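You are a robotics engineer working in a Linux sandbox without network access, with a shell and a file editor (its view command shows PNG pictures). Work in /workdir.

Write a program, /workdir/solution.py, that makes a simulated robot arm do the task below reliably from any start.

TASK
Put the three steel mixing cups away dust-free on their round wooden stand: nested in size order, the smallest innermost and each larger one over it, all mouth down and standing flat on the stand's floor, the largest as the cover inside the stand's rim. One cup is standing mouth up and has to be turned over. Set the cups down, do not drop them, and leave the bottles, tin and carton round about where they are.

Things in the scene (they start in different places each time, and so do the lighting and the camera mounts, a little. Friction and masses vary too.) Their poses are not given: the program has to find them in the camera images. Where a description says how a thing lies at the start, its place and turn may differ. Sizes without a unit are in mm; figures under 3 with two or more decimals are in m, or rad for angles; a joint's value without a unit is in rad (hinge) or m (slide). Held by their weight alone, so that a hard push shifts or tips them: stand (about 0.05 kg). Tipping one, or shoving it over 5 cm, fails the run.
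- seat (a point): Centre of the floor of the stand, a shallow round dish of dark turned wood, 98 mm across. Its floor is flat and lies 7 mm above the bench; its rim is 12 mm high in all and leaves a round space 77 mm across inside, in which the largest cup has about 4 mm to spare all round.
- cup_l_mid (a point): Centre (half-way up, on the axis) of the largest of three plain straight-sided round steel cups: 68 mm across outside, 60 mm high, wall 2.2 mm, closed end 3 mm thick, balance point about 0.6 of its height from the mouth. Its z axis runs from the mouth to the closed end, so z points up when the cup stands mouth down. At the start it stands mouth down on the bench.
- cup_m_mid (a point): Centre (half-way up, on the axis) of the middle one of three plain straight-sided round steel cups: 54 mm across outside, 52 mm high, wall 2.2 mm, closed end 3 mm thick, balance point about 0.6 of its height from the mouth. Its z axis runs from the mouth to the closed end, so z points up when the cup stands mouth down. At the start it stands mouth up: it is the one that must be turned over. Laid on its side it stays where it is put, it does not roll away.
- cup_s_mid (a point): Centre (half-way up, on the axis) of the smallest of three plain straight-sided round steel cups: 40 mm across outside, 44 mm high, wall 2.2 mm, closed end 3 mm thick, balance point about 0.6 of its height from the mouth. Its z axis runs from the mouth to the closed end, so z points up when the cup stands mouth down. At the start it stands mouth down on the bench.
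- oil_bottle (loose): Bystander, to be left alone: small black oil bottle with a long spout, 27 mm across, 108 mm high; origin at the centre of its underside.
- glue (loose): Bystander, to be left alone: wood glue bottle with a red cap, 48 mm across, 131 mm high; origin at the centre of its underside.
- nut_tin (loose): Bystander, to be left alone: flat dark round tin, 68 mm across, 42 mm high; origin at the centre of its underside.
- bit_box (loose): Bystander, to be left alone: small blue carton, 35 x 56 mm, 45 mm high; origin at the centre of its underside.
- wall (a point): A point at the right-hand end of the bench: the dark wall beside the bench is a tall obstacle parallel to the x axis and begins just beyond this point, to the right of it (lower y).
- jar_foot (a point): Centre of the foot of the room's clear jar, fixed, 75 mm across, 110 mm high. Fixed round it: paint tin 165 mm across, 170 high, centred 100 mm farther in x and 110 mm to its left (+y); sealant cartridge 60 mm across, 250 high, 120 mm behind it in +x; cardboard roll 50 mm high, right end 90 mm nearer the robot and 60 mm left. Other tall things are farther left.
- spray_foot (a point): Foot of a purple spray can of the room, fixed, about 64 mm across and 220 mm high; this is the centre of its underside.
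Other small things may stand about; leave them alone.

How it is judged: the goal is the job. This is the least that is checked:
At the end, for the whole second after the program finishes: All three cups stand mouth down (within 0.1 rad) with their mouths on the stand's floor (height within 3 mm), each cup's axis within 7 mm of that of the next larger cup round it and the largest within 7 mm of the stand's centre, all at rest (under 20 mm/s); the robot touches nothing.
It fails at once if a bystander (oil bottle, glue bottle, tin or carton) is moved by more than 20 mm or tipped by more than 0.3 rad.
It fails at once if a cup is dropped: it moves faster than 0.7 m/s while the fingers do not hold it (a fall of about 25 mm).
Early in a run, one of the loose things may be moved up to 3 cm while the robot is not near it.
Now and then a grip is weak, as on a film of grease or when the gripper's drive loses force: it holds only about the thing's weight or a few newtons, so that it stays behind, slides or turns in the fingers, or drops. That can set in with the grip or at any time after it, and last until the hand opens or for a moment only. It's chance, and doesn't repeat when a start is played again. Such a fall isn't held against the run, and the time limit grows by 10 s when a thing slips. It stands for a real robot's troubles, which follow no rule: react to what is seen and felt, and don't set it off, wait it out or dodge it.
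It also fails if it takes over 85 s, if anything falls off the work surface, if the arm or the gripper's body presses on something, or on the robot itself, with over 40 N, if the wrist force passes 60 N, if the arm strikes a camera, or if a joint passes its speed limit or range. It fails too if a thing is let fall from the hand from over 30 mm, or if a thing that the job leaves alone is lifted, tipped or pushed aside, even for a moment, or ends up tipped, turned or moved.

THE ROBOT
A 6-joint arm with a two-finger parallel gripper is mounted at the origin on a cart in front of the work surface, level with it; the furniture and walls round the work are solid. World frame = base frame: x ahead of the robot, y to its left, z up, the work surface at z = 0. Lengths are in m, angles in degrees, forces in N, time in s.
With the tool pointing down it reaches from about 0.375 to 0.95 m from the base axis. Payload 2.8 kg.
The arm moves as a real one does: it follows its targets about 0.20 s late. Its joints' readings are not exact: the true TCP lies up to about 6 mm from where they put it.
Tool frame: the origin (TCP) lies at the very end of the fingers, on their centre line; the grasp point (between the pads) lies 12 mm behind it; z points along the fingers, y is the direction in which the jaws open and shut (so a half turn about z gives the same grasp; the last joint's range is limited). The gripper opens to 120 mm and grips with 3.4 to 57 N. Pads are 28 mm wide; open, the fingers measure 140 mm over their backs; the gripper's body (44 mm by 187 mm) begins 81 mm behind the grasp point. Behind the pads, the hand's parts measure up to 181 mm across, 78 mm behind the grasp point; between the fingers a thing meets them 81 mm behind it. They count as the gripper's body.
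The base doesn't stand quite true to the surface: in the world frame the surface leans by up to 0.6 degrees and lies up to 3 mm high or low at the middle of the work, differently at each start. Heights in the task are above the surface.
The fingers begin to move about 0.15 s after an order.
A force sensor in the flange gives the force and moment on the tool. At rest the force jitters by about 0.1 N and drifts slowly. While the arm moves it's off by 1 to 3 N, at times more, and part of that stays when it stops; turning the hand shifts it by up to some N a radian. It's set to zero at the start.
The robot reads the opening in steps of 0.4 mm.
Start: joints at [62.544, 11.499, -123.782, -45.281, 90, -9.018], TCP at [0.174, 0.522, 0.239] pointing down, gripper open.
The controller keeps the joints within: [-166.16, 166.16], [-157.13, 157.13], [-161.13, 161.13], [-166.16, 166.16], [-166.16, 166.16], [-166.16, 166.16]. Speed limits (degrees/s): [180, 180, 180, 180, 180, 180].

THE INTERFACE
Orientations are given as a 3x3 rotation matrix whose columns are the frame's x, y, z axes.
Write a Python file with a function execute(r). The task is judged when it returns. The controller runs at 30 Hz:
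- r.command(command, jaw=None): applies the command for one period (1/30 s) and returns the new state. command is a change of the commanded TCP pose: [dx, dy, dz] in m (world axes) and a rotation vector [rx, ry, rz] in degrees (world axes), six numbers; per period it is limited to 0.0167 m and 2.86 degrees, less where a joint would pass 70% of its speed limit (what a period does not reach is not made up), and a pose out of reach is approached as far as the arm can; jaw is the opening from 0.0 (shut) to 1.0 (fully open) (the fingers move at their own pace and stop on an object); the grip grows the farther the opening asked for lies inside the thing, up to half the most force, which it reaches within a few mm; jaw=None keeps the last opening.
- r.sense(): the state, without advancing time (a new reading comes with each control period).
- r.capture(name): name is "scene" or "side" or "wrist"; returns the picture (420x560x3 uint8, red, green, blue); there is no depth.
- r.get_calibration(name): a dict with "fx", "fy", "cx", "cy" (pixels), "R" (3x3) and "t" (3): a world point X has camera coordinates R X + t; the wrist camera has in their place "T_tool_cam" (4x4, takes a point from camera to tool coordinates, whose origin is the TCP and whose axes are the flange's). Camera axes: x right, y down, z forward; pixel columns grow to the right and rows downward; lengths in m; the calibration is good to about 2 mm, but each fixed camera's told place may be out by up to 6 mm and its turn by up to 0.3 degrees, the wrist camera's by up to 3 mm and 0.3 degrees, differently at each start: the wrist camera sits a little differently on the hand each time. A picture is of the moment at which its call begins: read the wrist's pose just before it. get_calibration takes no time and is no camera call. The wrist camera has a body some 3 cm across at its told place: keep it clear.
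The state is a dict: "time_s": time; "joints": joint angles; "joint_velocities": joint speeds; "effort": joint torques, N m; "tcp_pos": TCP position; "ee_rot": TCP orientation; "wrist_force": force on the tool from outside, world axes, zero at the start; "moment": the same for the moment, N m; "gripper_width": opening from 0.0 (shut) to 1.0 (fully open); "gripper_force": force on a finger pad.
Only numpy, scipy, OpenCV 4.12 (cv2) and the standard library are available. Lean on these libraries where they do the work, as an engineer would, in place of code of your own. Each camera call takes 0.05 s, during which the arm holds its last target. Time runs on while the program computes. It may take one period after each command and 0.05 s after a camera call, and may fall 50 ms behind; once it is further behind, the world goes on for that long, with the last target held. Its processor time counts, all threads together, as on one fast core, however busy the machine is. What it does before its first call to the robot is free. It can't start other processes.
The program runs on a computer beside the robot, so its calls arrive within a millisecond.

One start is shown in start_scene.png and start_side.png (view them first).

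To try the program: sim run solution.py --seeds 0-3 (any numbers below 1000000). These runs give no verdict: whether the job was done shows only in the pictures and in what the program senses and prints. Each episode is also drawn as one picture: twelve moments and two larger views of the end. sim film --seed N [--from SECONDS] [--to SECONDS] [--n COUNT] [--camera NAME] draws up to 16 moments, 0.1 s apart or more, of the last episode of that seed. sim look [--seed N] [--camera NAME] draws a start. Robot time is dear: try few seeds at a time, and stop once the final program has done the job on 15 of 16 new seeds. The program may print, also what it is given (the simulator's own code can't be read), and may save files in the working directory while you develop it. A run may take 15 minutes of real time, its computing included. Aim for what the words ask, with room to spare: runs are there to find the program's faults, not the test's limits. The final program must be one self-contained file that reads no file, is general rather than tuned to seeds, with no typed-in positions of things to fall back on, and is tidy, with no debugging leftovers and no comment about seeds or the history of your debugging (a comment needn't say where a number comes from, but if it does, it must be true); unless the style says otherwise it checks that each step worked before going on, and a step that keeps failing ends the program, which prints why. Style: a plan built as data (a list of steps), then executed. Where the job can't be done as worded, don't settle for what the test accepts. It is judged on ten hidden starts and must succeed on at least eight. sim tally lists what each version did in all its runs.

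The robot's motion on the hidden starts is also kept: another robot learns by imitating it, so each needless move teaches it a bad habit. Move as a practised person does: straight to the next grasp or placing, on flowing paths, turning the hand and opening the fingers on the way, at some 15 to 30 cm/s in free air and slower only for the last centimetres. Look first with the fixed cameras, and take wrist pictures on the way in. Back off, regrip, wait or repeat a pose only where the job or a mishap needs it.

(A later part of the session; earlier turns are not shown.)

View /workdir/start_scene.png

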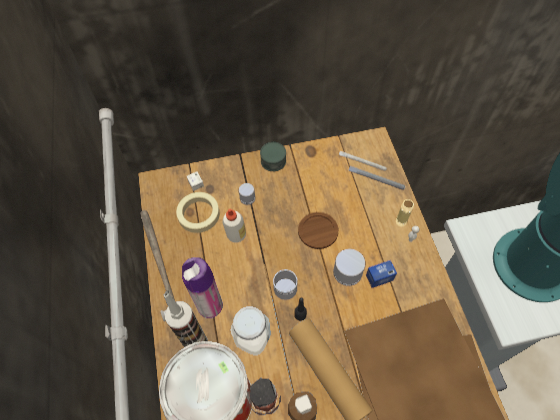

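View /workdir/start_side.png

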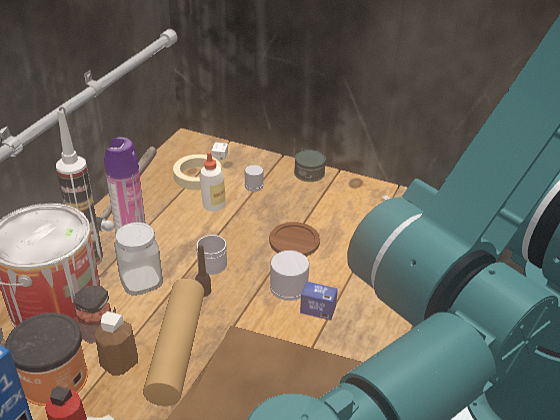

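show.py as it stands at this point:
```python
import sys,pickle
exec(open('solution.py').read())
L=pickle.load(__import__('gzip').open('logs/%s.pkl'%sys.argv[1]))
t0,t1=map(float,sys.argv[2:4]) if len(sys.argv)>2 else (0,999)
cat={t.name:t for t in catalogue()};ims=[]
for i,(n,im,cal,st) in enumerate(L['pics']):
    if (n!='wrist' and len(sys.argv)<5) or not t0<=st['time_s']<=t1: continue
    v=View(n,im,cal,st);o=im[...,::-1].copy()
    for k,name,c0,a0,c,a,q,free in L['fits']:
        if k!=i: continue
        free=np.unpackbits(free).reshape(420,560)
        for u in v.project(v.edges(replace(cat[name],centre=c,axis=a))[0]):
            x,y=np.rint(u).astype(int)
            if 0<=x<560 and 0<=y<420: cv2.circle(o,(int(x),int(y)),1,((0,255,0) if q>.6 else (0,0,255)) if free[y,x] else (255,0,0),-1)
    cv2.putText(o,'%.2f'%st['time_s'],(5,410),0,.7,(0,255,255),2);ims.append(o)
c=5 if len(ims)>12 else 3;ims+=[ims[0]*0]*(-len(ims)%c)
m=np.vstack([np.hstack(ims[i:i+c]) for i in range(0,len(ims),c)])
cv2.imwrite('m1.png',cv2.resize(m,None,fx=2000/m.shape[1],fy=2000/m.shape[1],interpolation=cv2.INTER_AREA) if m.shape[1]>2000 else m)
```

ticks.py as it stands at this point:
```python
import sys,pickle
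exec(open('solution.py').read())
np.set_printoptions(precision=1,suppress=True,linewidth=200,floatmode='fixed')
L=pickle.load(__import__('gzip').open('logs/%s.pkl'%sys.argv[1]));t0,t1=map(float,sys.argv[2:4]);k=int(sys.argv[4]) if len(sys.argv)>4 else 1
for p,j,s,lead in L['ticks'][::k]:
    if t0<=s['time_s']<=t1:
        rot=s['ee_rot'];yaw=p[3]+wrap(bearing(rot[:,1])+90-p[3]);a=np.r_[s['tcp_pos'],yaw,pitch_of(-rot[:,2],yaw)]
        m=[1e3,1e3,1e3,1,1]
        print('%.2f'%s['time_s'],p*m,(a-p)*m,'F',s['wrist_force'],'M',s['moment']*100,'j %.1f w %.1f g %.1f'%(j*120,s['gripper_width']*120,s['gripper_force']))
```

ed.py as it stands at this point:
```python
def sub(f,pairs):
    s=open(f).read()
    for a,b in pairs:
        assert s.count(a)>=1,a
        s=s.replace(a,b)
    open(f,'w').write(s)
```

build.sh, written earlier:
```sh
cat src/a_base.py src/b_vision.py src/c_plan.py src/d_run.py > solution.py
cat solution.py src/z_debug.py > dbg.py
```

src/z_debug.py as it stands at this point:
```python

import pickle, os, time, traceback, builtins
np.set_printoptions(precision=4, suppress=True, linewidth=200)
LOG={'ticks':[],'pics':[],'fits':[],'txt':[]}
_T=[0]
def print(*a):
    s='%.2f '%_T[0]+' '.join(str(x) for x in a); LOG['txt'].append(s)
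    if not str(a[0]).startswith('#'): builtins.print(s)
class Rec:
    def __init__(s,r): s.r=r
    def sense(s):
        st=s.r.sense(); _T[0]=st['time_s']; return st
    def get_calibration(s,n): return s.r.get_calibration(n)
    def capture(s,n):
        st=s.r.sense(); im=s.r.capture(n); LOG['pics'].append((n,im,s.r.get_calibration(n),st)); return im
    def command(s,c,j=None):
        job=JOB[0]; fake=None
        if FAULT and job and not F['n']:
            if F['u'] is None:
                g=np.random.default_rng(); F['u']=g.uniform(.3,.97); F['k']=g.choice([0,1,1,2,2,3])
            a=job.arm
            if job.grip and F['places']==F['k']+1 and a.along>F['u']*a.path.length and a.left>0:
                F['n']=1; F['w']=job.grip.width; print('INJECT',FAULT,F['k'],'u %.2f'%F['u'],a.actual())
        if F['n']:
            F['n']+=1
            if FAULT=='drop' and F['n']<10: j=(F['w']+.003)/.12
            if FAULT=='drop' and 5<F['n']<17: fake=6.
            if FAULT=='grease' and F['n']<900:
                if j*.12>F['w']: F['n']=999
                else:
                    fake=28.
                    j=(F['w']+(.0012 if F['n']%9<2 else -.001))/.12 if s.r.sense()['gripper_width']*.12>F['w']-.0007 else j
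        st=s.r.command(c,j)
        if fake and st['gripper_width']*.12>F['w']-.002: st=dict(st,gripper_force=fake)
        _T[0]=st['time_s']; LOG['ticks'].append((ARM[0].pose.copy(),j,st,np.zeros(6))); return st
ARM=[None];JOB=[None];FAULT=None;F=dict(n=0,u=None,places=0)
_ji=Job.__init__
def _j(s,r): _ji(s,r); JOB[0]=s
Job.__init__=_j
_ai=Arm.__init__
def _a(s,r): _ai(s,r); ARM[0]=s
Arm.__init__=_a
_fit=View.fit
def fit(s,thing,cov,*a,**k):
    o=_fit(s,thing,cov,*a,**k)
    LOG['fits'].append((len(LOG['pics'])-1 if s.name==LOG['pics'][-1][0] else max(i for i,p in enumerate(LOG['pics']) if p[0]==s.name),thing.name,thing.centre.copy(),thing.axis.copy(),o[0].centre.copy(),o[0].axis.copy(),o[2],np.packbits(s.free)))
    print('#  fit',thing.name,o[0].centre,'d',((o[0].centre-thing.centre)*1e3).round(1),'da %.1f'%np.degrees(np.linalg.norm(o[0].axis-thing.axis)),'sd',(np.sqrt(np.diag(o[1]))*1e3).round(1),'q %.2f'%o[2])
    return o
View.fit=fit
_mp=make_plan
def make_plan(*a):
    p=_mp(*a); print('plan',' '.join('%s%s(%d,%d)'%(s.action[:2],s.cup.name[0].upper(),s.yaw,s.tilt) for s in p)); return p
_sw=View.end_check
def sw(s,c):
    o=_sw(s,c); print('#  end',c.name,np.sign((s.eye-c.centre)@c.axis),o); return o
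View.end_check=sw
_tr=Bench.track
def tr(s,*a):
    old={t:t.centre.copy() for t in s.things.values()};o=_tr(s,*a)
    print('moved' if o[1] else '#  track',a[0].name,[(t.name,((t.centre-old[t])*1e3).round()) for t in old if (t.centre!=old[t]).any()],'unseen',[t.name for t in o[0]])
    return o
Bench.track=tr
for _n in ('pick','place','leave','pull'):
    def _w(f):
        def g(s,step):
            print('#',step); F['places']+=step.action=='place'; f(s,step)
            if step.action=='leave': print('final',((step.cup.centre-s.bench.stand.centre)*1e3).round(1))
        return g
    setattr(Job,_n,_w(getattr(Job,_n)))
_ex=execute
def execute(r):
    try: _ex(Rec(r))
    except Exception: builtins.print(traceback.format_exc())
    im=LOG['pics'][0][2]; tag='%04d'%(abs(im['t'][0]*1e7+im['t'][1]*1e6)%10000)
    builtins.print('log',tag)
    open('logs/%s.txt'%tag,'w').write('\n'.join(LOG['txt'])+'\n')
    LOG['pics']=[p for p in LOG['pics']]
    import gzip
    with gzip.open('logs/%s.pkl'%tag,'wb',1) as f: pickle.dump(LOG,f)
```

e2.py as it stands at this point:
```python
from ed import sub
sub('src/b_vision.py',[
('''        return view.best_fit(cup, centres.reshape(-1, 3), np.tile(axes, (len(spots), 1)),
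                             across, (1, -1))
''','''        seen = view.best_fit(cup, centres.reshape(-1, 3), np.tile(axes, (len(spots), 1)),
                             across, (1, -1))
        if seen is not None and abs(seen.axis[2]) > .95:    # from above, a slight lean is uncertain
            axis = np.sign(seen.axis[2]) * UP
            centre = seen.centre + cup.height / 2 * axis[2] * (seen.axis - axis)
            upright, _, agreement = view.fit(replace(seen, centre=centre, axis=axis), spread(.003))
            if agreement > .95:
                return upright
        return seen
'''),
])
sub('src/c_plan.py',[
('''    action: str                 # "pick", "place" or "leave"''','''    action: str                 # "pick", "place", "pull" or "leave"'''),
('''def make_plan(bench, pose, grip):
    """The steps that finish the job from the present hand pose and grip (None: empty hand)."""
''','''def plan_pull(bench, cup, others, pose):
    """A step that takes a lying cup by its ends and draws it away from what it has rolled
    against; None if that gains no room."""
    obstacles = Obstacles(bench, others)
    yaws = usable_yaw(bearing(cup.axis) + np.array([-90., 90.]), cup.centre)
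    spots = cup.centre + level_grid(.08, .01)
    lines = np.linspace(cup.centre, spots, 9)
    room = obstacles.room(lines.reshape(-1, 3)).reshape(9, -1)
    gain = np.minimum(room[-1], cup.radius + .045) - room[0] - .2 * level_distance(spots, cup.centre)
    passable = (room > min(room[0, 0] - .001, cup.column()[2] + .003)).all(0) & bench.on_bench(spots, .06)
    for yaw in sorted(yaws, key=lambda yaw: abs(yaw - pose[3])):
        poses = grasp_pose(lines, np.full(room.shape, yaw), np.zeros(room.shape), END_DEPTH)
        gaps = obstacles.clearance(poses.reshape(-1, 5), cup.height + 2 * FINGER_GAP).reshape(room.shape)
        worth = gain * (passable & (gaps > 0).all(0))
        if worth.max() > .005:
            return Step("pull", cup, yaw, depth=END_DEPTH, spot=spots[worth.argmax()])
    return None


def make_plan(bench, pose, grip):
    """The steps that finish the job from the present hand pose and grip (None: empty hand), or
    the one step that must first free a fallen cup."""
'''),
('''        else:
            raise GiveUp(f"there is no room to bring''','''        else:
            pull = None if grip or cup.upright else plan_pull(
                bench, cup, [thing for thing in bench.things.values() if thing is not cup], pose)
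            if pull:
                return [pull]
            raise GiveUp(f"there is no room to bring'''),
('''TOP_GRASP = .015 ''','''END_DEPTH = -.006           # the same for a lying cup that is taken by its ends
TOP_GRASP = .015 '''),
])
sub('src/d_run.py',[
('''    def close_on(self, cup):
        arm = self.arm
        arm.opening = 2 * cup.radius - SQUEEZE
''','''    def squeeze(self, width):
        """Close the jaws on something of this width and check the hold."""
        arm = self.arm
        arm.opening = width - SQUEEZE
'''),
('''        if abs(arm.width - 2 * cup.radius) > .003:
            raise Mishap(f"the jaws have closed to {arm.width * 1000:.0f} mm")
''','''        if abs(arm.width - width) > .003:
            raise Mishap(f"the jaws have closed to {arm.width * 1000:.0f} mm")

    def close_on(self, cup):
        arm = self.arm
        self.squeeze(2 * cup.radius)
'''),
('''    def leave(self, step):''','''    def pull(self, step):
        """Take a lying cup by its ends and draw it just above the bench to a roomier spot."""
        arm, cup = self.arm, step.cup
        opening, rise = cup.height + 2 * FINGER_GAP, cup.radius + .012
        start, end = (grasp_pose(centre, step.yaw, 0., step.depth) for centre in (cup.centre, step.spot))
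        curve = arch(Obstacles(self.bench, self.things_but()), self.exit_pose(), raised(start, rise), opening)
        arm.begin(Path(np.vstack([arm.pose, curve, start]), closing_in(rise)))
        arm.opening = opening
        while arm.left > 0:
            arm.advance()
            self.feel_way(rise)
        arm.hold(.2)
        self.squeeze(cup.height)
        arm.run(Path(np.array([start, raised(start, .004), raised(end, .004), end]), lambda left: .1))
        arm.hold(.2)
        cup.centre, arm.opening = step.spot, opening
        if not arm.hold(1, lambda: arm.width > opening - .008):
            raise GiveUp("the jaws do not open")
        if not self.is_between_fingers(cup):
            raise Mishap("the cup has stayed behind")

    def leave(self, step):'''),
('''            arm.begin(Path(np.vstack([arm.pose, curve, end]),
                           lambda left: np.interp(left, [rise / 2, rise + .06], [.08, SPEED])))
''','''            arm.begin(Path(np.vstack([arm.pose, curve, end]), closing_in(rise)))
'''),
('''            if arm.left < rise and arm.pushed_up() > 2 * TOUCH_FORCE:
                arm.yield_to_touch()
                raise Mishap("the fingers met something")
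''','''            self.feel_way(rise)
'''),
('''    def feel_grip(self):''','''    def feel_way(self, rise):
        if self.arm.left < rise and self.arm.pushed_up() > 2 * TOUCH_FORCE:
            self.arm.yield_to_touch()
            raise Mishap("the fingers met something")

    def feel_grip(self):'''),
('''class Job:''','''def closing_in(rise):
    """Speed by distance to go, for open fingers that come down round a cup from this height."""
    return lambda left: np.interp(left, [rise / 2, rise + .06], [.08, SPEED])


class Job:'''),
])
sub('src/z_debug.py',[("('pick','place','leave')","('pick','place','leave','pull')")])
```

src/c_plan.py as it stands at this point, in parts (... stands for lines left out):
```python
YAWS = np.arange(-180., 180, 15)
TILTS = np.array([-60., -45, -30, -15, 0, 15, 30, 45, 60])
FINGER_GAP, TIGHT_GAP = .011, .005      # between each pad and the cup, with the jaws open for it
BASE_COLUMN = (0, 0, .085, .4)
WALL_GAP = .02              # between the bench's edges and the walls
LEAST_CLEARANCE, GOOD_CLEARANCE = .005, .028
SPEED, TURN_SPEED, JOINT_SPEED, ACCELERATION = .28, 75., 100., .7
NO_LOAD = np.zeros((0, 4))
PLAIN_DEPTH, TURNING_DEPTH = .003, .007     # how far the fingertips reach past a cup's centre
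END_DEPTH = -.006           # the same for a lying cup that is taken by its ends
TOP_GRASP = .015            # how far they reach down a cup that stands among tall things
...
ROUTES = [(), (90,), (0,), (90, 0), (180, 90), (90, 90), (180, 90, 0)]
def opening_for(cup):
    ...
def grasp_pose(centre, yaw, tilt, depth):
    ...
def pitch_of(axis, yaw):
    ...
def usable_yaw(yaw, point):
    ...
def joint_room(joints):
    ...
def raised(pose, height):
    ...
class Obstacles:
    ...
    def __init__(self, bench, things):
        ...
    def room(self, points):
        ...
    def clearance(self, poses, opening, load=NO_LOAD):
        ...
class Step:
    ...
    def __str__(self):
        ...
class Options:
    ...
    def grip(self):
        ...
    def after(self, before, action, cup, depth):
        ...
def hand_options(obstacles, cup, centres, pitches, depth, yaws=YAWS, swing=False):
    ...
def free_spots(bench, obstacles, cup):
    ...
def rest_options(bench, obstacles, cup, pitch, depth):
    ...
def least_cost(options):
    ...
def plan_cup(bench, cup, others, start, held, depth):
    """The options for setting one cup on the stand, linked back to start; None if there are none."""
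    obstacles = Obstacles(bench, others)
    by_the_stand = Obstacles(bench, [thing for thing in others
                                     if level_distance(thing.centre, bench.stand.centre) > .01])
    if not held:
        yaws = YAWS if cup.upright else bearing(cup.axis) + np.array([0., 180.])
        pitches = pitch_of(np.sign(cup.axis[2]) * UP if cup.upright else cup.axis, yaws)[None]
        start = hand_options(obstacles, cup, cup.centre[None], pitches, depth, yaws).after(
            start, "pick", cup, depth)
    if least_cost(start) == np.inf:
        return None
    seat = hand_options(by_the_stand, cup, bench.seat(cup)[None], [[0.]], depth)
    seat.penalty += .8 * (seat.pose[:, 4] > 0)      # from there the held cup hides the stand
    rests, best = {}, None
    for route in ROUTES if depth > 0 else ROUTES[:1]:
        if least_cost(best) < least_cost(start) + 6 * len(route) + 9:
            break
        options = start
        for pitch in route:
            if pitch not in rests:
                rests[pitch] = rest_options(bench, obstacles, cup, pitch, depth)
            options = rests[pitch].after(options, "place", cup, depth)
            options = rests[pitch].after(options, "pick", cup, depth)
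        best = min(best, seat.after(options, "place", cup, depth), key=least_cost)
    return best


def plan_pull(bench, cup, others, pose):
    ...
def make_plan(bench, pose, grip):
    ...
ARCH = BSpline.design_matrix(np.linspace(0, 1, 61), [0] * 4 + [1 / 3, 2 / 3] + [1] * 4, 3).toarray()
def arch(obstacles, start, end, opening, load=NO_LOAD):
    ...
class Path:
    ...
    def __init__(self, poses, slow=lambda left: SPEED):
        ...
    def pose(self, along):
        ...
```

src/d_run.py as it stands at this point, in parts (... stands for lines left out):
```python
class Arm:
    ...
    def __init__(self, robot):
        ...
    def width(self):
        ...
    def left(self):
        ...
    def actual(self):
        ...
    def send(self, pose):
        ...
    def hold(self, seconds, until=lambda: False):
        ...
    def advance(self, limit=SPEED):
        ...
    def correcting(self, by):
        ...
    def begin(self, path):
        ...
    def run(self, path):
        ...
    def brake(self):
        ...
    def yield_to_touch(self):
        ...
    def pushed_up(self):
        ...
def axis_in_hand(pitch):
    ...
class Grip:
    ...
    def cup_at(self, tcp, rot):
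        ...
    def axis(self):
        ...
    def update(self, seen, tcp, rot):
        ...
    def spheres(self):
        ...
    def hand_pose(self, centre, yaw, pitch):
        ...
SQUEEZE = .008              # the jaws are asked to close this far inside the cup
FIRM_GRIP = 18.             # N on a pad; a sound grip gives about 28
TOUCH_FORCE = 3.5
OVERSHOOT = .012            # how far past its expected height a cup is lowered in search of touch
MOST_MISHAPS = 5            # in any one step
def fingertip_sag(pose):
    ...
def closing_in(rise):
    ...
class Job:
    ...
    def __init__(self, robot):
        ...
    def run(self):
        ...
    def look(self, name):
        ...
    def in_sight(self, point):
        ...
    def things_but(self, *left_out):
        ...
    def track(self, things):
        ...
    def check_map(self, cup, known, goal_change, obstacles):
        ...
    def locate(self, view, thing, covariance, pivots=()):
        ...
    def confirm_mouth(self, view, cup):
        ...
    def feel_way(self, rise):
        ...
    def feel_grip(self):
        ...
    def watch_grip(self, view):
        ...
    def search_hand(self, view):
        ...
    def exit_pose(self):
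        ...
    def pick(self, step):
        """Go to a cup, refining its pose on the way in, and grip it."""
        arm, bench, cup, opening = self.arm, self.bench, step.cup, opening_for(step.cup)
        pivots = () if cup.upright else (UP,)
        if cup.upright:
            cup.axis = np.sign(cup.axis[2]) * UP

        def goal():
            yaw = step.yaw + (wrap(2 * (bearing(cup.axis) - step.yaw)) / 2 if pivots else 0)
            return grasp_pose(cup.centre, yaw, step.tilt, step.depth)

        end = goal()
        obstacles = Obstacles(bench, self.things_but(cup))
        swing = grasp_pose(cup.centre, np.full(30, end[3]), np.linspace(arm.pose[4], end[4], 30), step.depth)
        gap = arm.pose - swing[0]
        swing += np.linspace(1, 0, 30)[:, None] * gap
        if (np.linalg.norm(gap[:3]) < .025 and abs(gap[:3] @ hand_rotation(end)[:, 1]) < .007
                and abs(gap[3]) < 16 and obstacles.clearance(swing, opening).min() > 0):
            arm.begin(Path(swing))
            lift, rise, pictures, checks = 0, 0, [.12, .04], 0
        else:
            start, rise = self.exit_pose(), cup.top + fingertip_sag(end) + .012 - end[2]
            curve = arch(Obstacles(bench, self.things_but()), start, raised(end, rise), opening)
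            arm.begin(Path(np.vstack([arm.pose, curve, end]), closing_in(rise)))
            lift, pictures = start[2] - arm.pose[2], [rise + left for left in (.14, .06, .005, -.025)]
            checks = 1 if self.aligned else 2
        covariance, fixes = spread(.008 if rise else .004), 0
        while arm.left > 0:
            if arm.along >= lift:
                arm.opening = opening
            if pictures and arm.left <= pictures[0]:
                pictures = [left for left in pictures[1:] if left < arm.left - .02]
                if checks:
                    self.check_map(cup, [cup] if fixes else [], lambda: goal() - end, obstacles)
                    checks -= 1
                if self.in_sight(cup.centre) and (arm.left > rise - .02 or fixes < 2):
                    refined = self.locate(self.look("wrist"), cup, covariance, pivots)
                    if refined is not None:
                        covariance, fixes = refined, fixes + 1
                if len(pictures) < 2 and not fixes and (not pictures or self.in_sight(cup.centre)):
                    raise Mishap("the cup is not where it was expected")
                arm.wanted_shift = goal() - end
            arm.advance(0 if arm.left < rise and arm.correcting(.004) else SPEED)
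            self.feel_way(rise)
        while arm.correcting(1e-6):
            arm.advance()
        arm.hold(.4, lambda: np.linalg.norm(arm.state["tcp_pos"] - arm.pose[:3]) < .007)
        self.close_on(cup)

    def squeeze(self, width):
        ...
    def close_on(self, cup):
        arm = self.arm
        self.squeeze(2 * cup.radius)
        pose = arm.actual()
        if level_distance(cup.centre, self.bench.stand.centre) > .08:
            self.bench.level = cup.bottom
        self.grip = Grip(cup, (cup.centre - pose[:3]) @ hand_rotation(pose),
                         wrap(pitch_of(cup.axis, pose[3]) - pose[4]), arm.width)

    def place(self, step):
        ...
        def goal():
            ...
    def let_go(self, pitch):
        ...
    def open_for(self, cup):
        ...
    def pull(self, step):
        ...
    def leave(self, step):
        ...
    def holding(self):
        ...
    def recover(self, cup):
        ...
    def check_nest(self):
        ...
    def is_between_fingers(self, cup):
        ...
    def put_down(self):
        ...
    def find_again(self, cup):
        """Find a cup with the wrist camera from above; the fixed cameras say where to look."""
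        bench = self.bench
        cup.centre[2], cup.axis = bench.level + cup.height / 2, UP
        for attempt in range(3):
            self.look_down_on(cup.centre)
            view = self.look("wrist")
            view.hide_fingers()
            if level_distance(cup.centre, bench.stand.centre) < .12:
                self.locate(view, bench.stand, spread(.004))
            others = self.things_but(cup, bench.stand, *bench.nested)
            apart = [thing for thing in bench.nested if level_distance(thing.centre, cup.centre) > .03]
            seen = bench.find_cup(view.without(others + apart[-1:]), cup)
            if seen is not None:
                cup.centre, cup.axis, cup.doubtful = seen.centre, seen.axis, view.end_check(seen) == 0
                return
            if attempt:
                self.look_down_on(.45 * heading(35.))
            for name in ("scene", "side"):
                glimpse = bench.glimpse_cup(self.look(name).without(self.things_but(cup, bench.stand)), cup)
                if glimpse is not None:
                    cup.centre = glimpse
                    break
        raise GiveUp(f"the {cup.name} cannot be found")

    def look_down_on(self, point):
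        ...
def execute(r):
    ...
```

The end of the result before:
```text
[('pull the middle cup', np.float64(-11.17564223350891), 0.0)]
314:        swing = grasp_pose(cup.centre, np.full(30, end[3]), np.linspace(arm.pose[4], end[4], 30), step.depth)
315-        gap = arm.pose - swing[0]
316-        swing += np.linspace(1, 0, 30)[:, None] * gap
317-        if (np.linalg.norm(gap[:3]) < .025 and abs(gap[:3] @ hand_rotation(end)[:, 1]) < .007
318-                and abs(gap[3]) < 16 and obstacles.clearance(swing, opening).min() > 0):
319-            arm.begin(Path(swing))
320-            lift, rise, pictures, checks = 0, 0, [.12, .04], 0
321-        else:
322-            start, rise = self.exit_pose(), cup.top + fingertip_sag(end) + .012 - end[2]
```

```bash
cd /workdir && sed "s/F=dict(n=0,u=None,places=0)/F=dict(n=0,u=.57,k=1,places=0)/" drop.py > d1.py; sed "s/F=dict(n=0,u=None,places=0)/F=dict(n=0,u=.52,k=2,places=0)/" drop.py > d2.py; sim run d1.py --seeds 23 | grep -v drawn; sim run d2.py --seeds 18 | grep -v drawn
```

```text
seed 23: ran (53.64 s, 1.96 s of it while the program computed)
  peaks (forces smoothed over 0.04 s; joint_speed as a share of its limit): {'wrist_N': 37.38, 'joint_speed': 0.55}
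  printed:
    0.05 plan piS(-120,0) plS(-120,0) piM(-120,-45) plM(-165,45) piM(-165,-45) plM(-165,45) piL(-165,0) plL(-165,0) leL(0,0)
    4.47 moved side [('small cup', array([-14., -10.,   0.]))] unseen []
    6.24 plan plS(-120,0) piM(-120,-45) plM(-165,45) piM(-165,-45) plM(-165,45) piL(-165,0) plL(-165,0) leL(0,0)
    6.38 place the small cup on the stand: the grip has gone weak
    7.72 plan piS(-120,0) plS(-120,0) piM(-120,-45) plM(-165,45) piM(-165,-45) plM(-165,45) piL(-165,0) plL(-165,0) leL(0,0)
    9.63 INJECT drop 1 u 0.57 [   0.5344   -0.1372    0.0593 -119.7316   -1.812 ]
    9.85 place the small cup on the stand: the grip has gone weak
    12.12 plan piS(-167,0) plS(-135,-45) piM(-120,-45) plM(-165,45) piM(-165,-45) plM(-165,45) piL(-165,0) plL(-165,0) leL(0,0)
    15.01 place the small cup on the stand: the cup has slid 6 mm and turned 41 degrees
    16.68 plan piS(18,-30) plS(45,60) piM(60,45) plM(14,-45) piM(14,45) plM(-29,-45) piL(-30,0) plL(-29,0) leL(0,0)
    23.73 place the small cup on the stand: the stand is not where it was expected
    26.59 plan piS(45,0) plS(45,0) piM(60,45) plM(15,-45) piM(15,45) plM(-29,-45) piL(-30,0) plL(-29,0) leL(0,0)
    51.51 final [ 0.2 -0.9 31.3]
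    log 9385
1 run
seed 18: ran (36.71 s, 0.79 s of it while the program computed)
  peaks (forces smoothed over 0.04 s; joint_speed as a share of its limit): {'wrist_N': 27.64, 'joint_speed': 0.51}
  printed:
    0.05 plan piS(29,0) plS(30,0) piM(59,45) plM(60,-45) piM(60,45) plM(60,-45) piL(89,0) plL(75,0) leL(0,0)
    18.30 INJECT drop 2 u 0.52 [ 0.4136 -0.1069  0.1012 59.8881  8.5026]
    18.47 place the middle cup on the stand: the grip has gone weak
    20.62 plan piM(83,0) plM(75,-15) piL(90,0) plL(75,0) leL(0,0)
    20.67 moved scene [('middle cup', array([16., -4.,  0.]))] unseen ['carton']
    22.77 plan plM(75,-15) piL(90,0) plL(75,0) leL(0,0)
    34.90 final [ 1.3 -0.3 32. ]
    log 0557
1 run
```

```bash
cd /workdir && sed -n '/INJECT/,/^27/p' logs/9385.txt | grep -v '#  end'; python3 show.py 9385 11.5 27; python3 ticks.py 9385 0 99 | awk '{s=$0; sub(/.*F \[/,"",s); sub(/\].*/,"",s); n=split(s,a," "); if (a[1]^2+a[2]^2+a[3]^2>400) print}'
```

View /workdir/m1.png

```text
9.63 INJECT drop 1 u 0.57 [   0.5344   -0.1372    0.0593 -119.7316   -1.812 ]
9.85 place the small cup on the stand: the grip has gone weak
10.87 #  fit small cup [ 0.4215 -0.1854  0.0649] d [-1.5 -1.2  0.3] da 4.1 sd [1.4 1.6 3. ] q 0.11
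12.12 #  fit stand [ 0.3836 -0.2168  0.0067] d [2.  0.4 1.7] da 0.0 sd [0.2 0.2 0.6] q 1.00
12.12 #  fit small cup [ 0.4961 -0.1464  0.0292] d [ 1.1 -4.2  0.1] da 18.2 sd [1.7 1.5 5.3] q 0.53
12.12 #  fit small cup [ 0.4962 -0.1473  0.0293] d [ 0.1 -0.9  0. ] da 2.3 sd [1.1 1.  3.4] q 0.51
12.12 #  fit small cup [ 0.4966 -0.1468  0.0279] d [ 1.5 -4.7 -1.2] da 20.8 sd [1.5 1.3 4.8] q 0.59
12.12 #  fit small cup [ 0.4965 -0.1471  0.0283] d [-0.1 -0.3  0.4] da 0.6 sd [1.  0.9 3.2] q 0.55
12.12 #  fit small cup [ 0.4975 -0.1424  0.0205] d [ 2.5 -0.3  1.1] da 9.4 sd [2.9 1.2 7.5] q 0.32
12.12 #  fit small cup [ 0.4975 -0.1421  0.0205] d [-0.   0.3  0. ] da 2.9 sd [1.7 0.8 3.7] q 0.32
12.12 #  fit small cup [ 0.4985 -0.1406  0.0157] d [ 3.5  1.5 -3.7] da 24.3 sd [2.6 0.8 5.9] q 0.39
12.12 #  fit small cup [ 0.4995 -0.1403  0.0164] d [1.  0.3 0.7] da 6.9 sd [1.1 0.7 2.7] q 0.41
12.12 #  fit small cup [ 0.4946 -0.1416  0.0291] d [-0.4  0.6 -0. ] da 5.0 sd [2.4 1.1 7.1] q 0.30
12.12 #  fit small cup [ 0.4947 -0.1413  0.0293] d [0.1 0.3 0.2] da 1.2 sd [1.3 0.9 3.1] q 0.38
12.12 #  fit small cup [ 0.4934 -0.142   0.0327] d [-1.6  0.1  3.6] da 5.6 sd [1.9 1.1 5. ] q 0.31
12.12 #  fit small cup [ 0.4932 -0.1421  0.0335] d [-0.2 -0.1  0.7] da 3.6 sd [1.3 0.8 3.2] q 0.35
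12.12 #  fit small cup [ 0.5062 -0.1425  0.0235] d [ 5.1 -6.3 -2.2] da 17.1 sd [2.4 1.9 7.2] q 0.47
12.12 #  fit small cup [ 0.5068 -0.1458  0.0234] d [ 0.7 -3.3 -0.1] da 12.2 sd [1.  0.8 3.4] q 0.95
12.12 #  fit small cup [ 0.5062 -0.143   0.023 ] d [ 5.2 -6.9 -2.8] da 18.4 sd [2.3 1.8 7.1] q 0.50
12.12 #  fit small cup [ 0.5066 -0.1457  0.0227] d [ 0.4 -2.7 -0.3] da 9.9 sd [1.  0.8 3.4] q 0.92
12.12 plan piS(-167,0) plS(-135,-45) piM(-120,-45) plM(-165,45) piM(-165,-45) plM(-165,45) piL(-165,0) plL(-165,0) leL(0,0)
12.12 # pick the small cup
12.82 #  track scene [] unseen ['stand']
12.88 #  track side [] unseen []
12.93 #  fit small cup [ 0.5065 -0.1466  0.0276] d [-0.4 -0.8  4.1] da 0.9 sd [0.6 0.4 1.5] q 0.81
12.93 #  fit small cup [ 0.5065 -0.1465  0.0274] d [-0.3 -0.7  3.9] da 1.0 sd [0.6 0.4 1.5] q 0.81
13.28 #  fit small cup [ 0.5065 -0.1463  0.0263] d [ 0.   0.3 -1.3] da 1.1 sd [0.6 0.3 1.3] q 0.52
13.28 #  fit small cup [ 0.5089 -0.1451  0.0202] d [ 2.5  1.5 -7.3] da 1.4 sd [0.7 0.4 1.8] q 0.69
13.62 #  fit small cup [ 0.5087 -0.1454  0.019 ] d [-0.2 -0.3 -1.2] da 1.3 sd [0.6 0.3 1.4] q 0.57
13.62 #  fit small cup [ 0.5105 -0.1448  0.0142] d [ 1.6  0.3 -6. ] da 1.4 sd [0.6 0.3 1.7] q 0.62
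14.71 # place the small cup on the stand
15.01 #  fit small cup [ 0.5107 -0.1442  0.0224] d [-0.7  1.   3. ] da 4.9 sd [0.6 0.4 1.4] q 0.47
15.01 #  fit small cup [ 0.5092 -0.1463  0.0251] d [ 2.4  0.4 -3.1] da 11.0 sd [0.3 0.2 0.5] q 0.92
15.01 #  fit small cup [ 0.5092 -0.1463  0.025 ] d [ 0.   0.  -0.1] da 0.2 sd [0.3 0.2 0.5] q 0.92
15.01 place the small cup on the stand: the cup has slid 6 mm and turned 41 degrees
15.19 #  fit small cup [ 0.5109 -0.147   0.0488] d [ 2.3  0.7 -3. ] da 0.1 sd [0.3 0.2 0.5] q 0.92
15.19 #  fit small cup [ 0.511  -0.147   0.0488] d [ 0. -0. -0.] da 0.1 sd [0.3 0.2 0.5] q 0.92
16.68 #  fit small cup [ 0.5035 -0.1475  0.02  ] d [-0.2 -0.2  0.4] da 0.5 sd [0.3 0.1 0.5] q 0.88
16.68 plan piS(18,-30) plS(45,60) piM(60,45) plM(14,-45) piM(14,45) plM(-29,-45) piL(-30,0) plL(-29,0) leL(0,0)
16.68 # pick the small cup
19.34 #  track scene [] unseen ['tin', 'large cup']
19.39 #  track side [] unseen ['large cup']
19.44 #  fit small cup [ 0.5016 -0.1475  0.0197] d [-1.9  0.  -0.3] da 1.5 sd [0.4 0.3 0.7] q 0.86
19.79 #  fit small cup [ 0.5011 -0.1479  0.0193] d [-0.5 -0.4 -0.5] da 0.1 sd [0.4 0.2 0.5] q 0.81
19.79 #  fit small cup [ 0.5009 -0.1478  0.019 ] d [-0.7 -0.4 -0.8] da 0.1 sd [0.4 0.2 0.6] q 0.81
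20.11 #  fit small cup [ 0.5011 -0.1486  0.0195] d [ 0.  -0.7  0.2] da 1.5 sd [0.4 0.2 0.5] q 0.77
20.11 #  fit small cup [ 0.5012 -0.1486  0.0195] d [ 0.1 -0.8  0.3] da 1.5 sd [0.5 0.2 0.6] q 0.77
21.16 # place the small cup on the stand
21.46 #  fit small cup [ 0.4984 -0.1476  0.0234] d [-1.3  0.4  0.2] da 3.2 sd [0.4 0.2 0.3] q 1.00
22.18 #  fit small cup [ 0.4637 -0.1481  0.0732] d [0.6 0.3 1.7] da 2.2 sd [0.3 0.2 0.6] q 0.91
22.73 #  fit small cup [ 0.4159 -0.1702  0.0677] d [ 0.1  0.  -0.7] da 0.8 sd [0.1 0.2 0.6] q 1.00
22.73 #  fit stand [ 0.3836 -0.2168  0.0067] d [0. 0. 0.] da 0.0 sd [5. 5. 5.] q 0.00
22.77 #  track scene [] unseen ['stand']
22.82 #  track side [] unseen []
23.11 #  fit small cup [ 0.3962 -0.1874  0.0642] d [ 0.1  0.  -0.2] da 0.3 sd [0.2 0.2 0.5] q 0.97
23.11 #  fit stand [ 0.3836 -0.2168  0.0067] d [0. 0. 0.] da 0.0 sd [5. 5. 5.] q 0.00
23.73 #  fit small cup [ 0.3846 -0.2129  0.0555] d [ 0.2  0.2 -0.2] da 0.6 sd [0.2 0.3 0.5] q 0.93
23.73 #  fit stand [ 0.3836 -0.2168  0.0067] d [0. 0. 0.] da 0.0 sd [5. 5. 5.] q 0.00
23.73 place the small cup on the stand: the stand is not where it was expected
23.84 #  fit small cup [ 0.3854 -0.2164  0.0536] d [ 1.6  1.6 -1.5] da 0.0 sd [0.2 0.3 0.5] q 0.93
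23.84 #  fit small cup [ 0.3854 -0.2164  0.0536] d [ 0.  0. -0.] da 0.0 sd [0.2 0.3 0.5] q 0.93
26.59 #  fit small cup [ 0.4536 -0.1484  0.0204] d [-1.  -1.8 -1.6] da 2.1 sd [0.2 0.2 0.5] q 0.81
26.59 plan piS(45,0) plS(45,0) piM(60,45) plM(15,-45) piM(15,45) plM(-29,-45) piL(-30,0) plL(-29,0) leL(0,0)
26.59 # pick the small cup
27.29 #  fit small cup [ 0.4526 -0.1501  0.023 ] d [-1.  -1.7  2.7] da 0.0 sd [0.1 0.2 0.5] q 0.77
16.01 [ 505.8 -144.6    0.6 -161.7    0.3] [-0.9 -1.4  7.2 -0.2 -0.1] F [-19.7   7.8  25.1] M [149.8 304.2 -16.6] j 32.0 w 39.2 g 28.5
16.04 [ 505.8 -144.6    9.3 -161.7    0.3] [-0.6 -1.5 -1.5 -0.2 -0.2] F [-17.5   7.0  20.7] M [112.5 232.7 -18.9] j 32.0 w 39.2 g 28.5
16.07 [ 505.8 -144.6    9.3 -161.7    0.3] [ 0.3 -1.8 -1.6 -0.2 -0.4] F [-23.8   9.8  37.3] M [176.1 374.7 -24.4] j 32.0 w 39.2 g 28.5
16.11 [ 505.8 -144.6    9.3 -161.7    0.3] [ 0.4 -1.8 -1.7 -0.2 -0.4] F [-22.0   9.5  35.1] M [169.2 328.8 -21.0] j 32.0 w 39.2 g 28.5
16.14 [ 505.8 -144.6    9.3 -161.7    0.3] [ 0.4 -1.8 -1.6 -0.1 -0.4] F [-22.0   8.8  31.8] M [162.4 339.1 -20.4] j 32.0 w 39.2 g 28.5
16.18 [ 505.8 -144.6    9.3 -161.7    0.3] [ 0.4 -1.9 -1.6 -0.1 -0.4] F [-22.0   9.0  34.1] M [156.6 332.6 -21.8] j 32.0 w 39.2 g 28.5
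16.21 [ 505.8 -144.6    9.3 -161.7    0.3] [ 0.4 -1.8 -1.6 -0.1 -0.4] F [-20.0   8.1  27.8] M [144.5 292.7 -20.9] j 32.0 w 39.2 g 28.5
16.24 [ 505.8 -144.6    9.3 -161.7    0.3] [ 0.4 -1.8 -1.6 -0.1 -0.3] F [-17.5   7.4  21.9] M [117.4 240.0 -19.7] j 32.0 w 39.2 g 28.5
16.27 [ 505.8 -144.6    9.3 -161.7    0.3] [ 0.3 -1.8 -1.6 -0.1 -0.3] F [-15.5   6.1  17.7] M [ 98.4 195.7 -18.3] j 62.0 w 39.2 g 28.5
16.31 [ 505.8 -144.6    9.3 -161.7    0.3] [ 0.3 -1.8 -1.6 -0.2 -0.3] F [-13.5   5.3  14.5] M [ 83.5 157.5 -17.8] j 62.0 w 39.2 g 28.5
30.71 [ 385.6 -216.2   29.7   45.0    0.1] [-0.1 -0.1 -1.6 -0.0 -0.0] F [-7.4  4.0 18.5] M [141.1 178.1   8.4] j 32.0 w 39.2 g 28.5
30.74 [ 385.6 -216.2   29.7   45.0    0.1] [-0.0 -0.1 -1.7 -0.0 -0.0] F [-7.2  3.4 20.7] M [130.2 173.5   5.2] j 62.0 w 39.2 g 28.5
30.77 [ 385.6 -216.2   29.7   45.0    0.1] [ 0.0 -0.2 -1.8 -0.0  0.0] F [-7.9  3.9 22.2] M [144.4 178.2   0.3] j 62.0 w 39.2 g 28.5
30.84 [ 385.6 -216.2   29.7   45.0    0.1] [ 0.1 -0.3 -1.8 -0.0 -0.0] F [-7.1  3.1 19.1] M [115.4 154.3   3.9] j 62.0 w 39.2 g 28.5
50.44 [ 382.3 -215.7   37.1  -30.0   -1.0] [-0.1  0.1 -1.7  0.0  0.1] F [-12.4   1.4  17.4] M [132.0 162.2   4.6] j 60.0 w 67.6 g 28.5
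50.48 [ 382.3 -215.7   37.1  -30.0   -1.0] [-0.1  0.1 -1.7  0.0  0.2] F [-15.9   4.1  25.5] M [192.3 231.0   2.9] j 90.0 w 67.6 g 28.5
50.51 [ 382.3 -215.7   37.1  -30.0   -1.0] [-0.1  0.1 -1.8  0.0  0.2] F [-16.5   4.6  26.5] M [201.6 239.0   2.4] j 90.0 w 67.6 g 28.5
50.54 [ 382.3 -215.7   37.1  -30.0   -1.0] [ 0.1 -0.1 -1.7  0.0  0.2] F [-12.9   1.7  18.1] M [136.0 168.6   3.8] j 90.0 w 67.6 g 28.5
50.58 [ 382.3 -215.7   37.1  -30.0   -1.0] [ 0.4 -0.3 -1.7  0.0  0.3] F [-11.6   0.7  19.3] M [135.8 152.6   4.0] j 90.0 w 67.6 g 28.5
```

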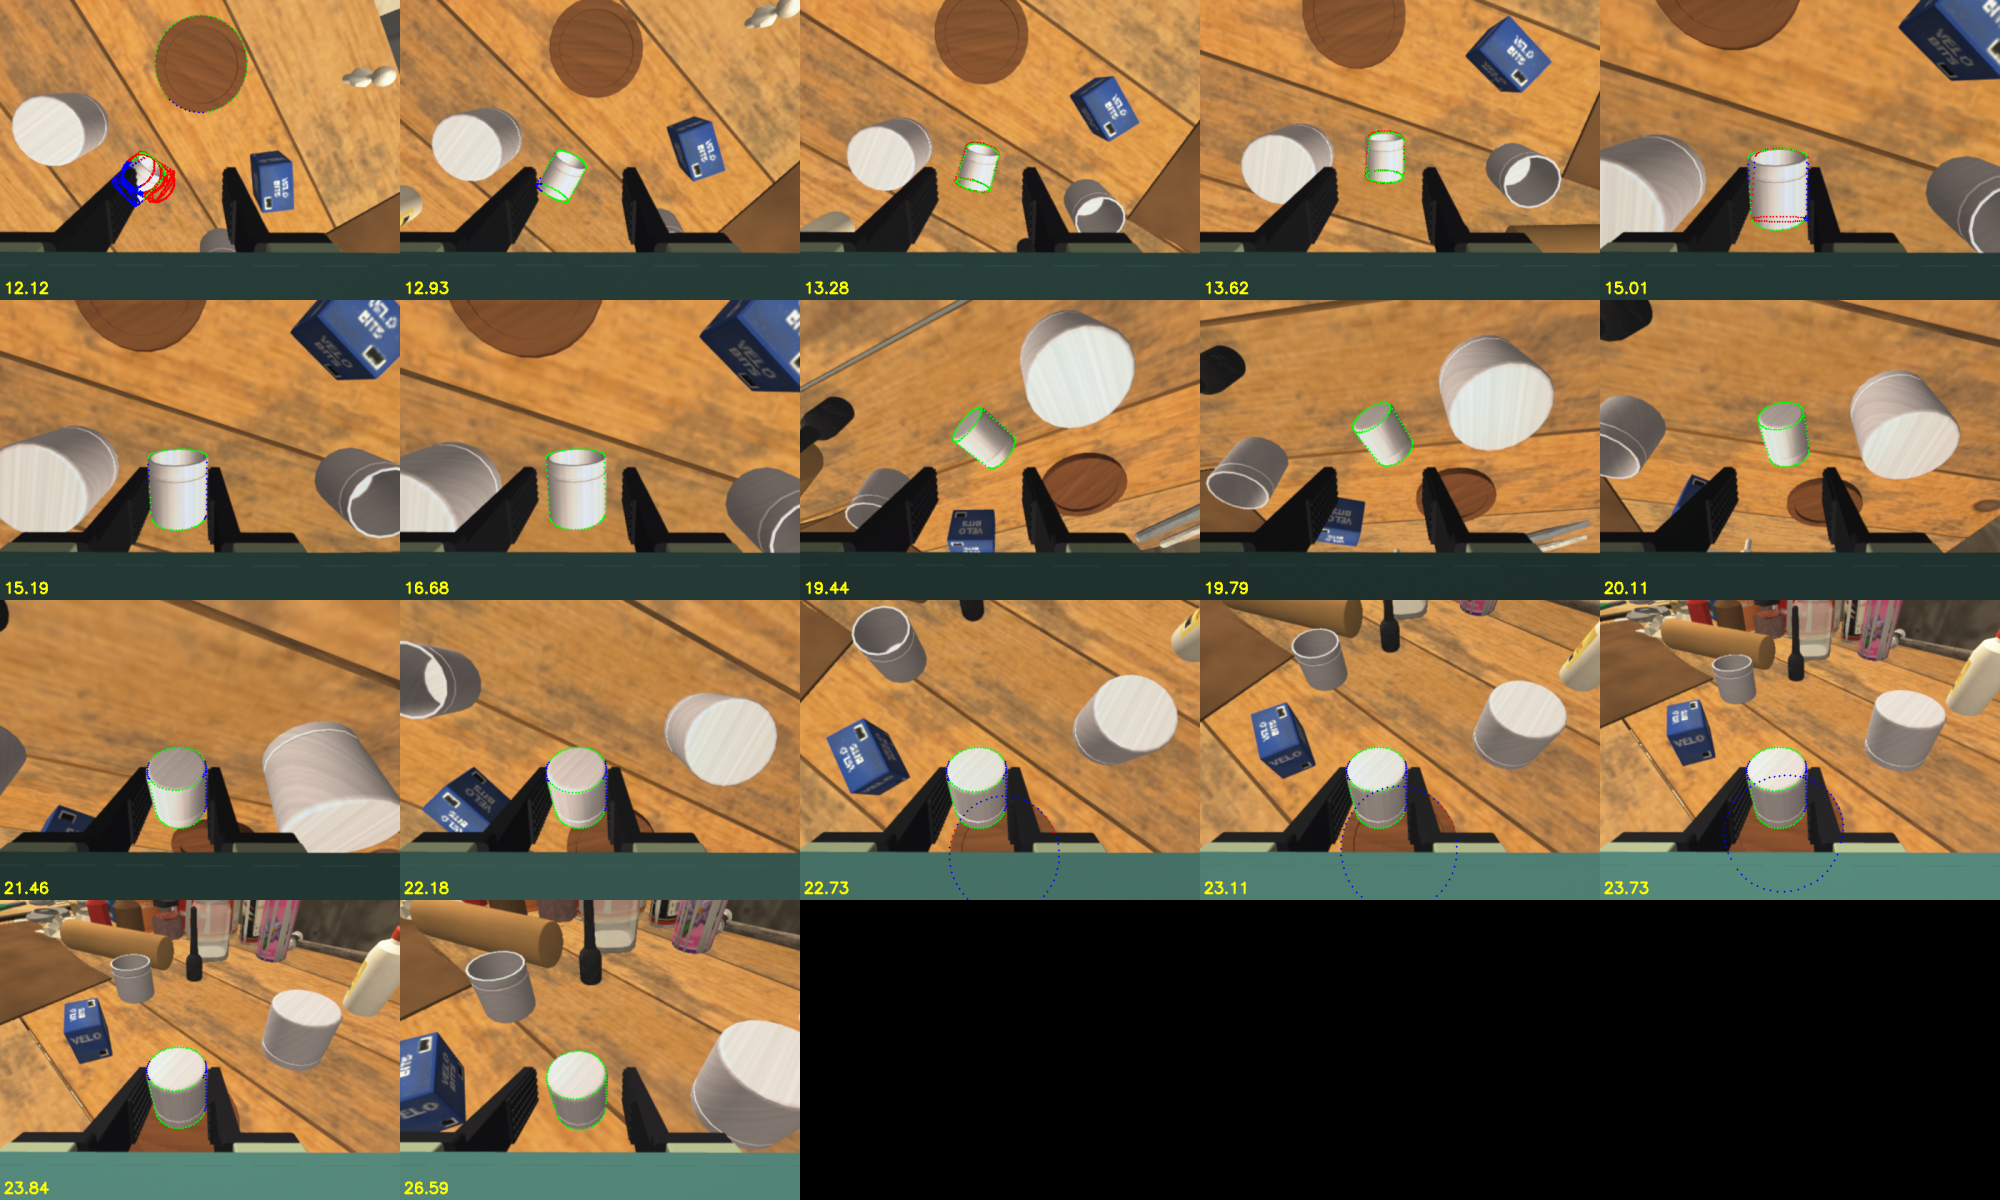

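```bash
cd /workdir && cat > e3.py <<'E'
from ed import sub
sub('src/c_plan.py',[
('''    seat.penalty += .8 * (seat.pose[:, 4] > 0)      # from there the held cup hides the stand
''','''    seat.penalty += np.interp(seat.pose[:, 4], [0, 15, 45, 60], [0, .8, .8, 20])    # the hand hides the stand
'''),
])
sub('src/d_run.py',[
('''        pivots = () if cup.upright else (UP,)
''','''        pivots = () if cup.upright else (UP,) if abs(cup.axis[2]) < .15 else across(cup.axis)
'''),
('''                if len(pictures) < 2 and not fixes''','''                if abs(wrap(pitch_of(cup.axis, step.yaw) - step.pitch)) > 12:
                    raise Changed("the cup leans differently")
                if len(pictures) < 2 and not fixes'''),
('''            self.bench.level = cup.bottom
''','''            self.bench.level += np.clip(cup.bottom - self.bench.level, -.005, .005)
'''),
('''            seen = bench.find_cup(view.without(others + apart[-1:]), cup)
            if seen is not None:
                cup.centre, cup.axis, cup.doubtful = seen.centre, seen.axis, view.end_check(seen) == 0
                return
            if attempt:''','''            seen = bench.find_cup(view.without(others + apart[-1:]), cup)
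            if seen is not None:
                cup.centre, cup.axis, cup.doubtful = seen.centre, seen.axis, view.end_check(seen) == 0
                if attempt or view.match(cup, cup.centre[None])[1][0] > .85:
                    return
                continue        # partly hidden: look again from straight above it
            if attempt:'''),
])
sub('src/z_debug.py',[
('''    p=_mp(*a);''','''    b=a[0]
    if FAULT=='pull' and not b.cups[1].upright and not F.get('pulled') and a[2] is None:
        F['pulled']=1; c=b.cups[1]; fake=replace(b.things['tin'],centre=c.centre+.063*np.cross(UP,c.axis))
        p=[plan_pull(b,c,[t for t in b.things.values() if t is not c]+[fake],a[1])]; print('PULL',c.centre,p[0].spot,p[0].yaw); return p
    p=_mp(*a);'''),
("if FAULT=='drop' and F","if FAULT in('drop','pull') and F"),("if FAULT=='drop' and 5","if FAULT in('drop','pull') and 5"),
])
E
python3 e3.py && sh build.sh && sed "s/F=dict(n=0,u=None,places=0)/F=dict(n=0,u=.6,k=1,places=0)/;s/FAULT=None/FAULT='pull'/" dbg.py > d1.py; sim run d1.py --seeds 26-27 | grep -v drawn
```

```text
seed 26: ran (45.68 s, 1.78 s of it while the program computed)
  peaks (forces smoothed over 0.04 s; joint_speed as a share of its limit): {'wrist_N': 28.12, 'joint_speed': 0.55}
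  printed:
    0.05 plan piS(75,0) plS(59,0) piM(29,30) plM(-75,-60) piM(-75,0) plM(-135,0) piM(-135,45) plM(-135,-45) piL(-135,0) plL(-150,0) leL(0,0)
    4.33 moved scene [('stand', array([-28.,   0.,   0.]))] unseen ['small cup']
    6.13 plan plS(45,0) piM(30,0) plM(14,0) piM(75,60) plM(-165,-30) piM(-165,45) plM(-135,-45) piL(-135,0) plL(-135,0) leL(0,0)
    12.98 INJECT pull 1 u 0.60 [ 0.5813 -0.0907  0.0523 25.3604  3.6683]
    13.15 place the middle cup on the bench: the grip has gone weak
    15.53 plan piM(0,0) plM(14,0) piM(75,60) plM(-180,-30) piM(-180,45) plM(-150,-45) piL(-135,0) plL(-135,0) leL(0,0)
    43.84 final [ 0.3 -0.6 32.8]
    log 8731
seed 27: ran (17.01 s, 1.07 s of it while the program computed)
  peaks (forces smoothed over 0.04 s; joint_speed as a share of its limit): {'wrist_N': 19.52, 'joint_speed': 0.34}
  printed:
    0.05 plan piS(-75,0) plS(-90,0) piM(-105,45) plM(-105,-45) piM(-105,45) plM(-120,-45) piL(-135,0) plL(-135,0) leL(0,0)
    4.08 moved side [('stand', array([ 16., -16.,   0.]))] unseen []
    5.84 plan plS(-90,0) piM(-105,45) plM(-105,-45) piM(-105,45) plM(-135,-45) piL(-135,0) plL(-135,0) leL(0,0)
    12.92 INJECT pull 1 u 0.60 [   0.4486   -0.1076    0.1052 -104.7833    0.5485]
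    13.08 place the middle cup on the bench: the grip has gone weak
    Traceback (most recent call last):
      File "/workdir/d1.py", line 1702, in execute
        try: _ex(Rec(r))
             ~~~^^^^^^^^
      File "/workdir/d1.py", line 1624, in execute
        Job(r).run()
        ~~~~~~~~~~^^
      File "/workdir/d1.py", line 1183, in run
        plan, self.outdated = make_plan(self.bench, self.arm.pose, self.grip), False
                              ~~~~~~~~~^^^^^^^^^^^^^^^^^^^^^^^^^^^^^^^^^^^^^^
      File "/workdir/d1.py", line 1681, in make_plan
        p=[plan_pull(b,c,[t for t in b.things.values() if t is not c]+[fake],a[1])]; print('PULL',c.centre,p[0].spot,p[0].yaw); return p
                                                                                                           ^^^^^^^^^
    AttributeError: 'NoneType' object has no attribute 'spot'
    
    log 9636
2 run
```

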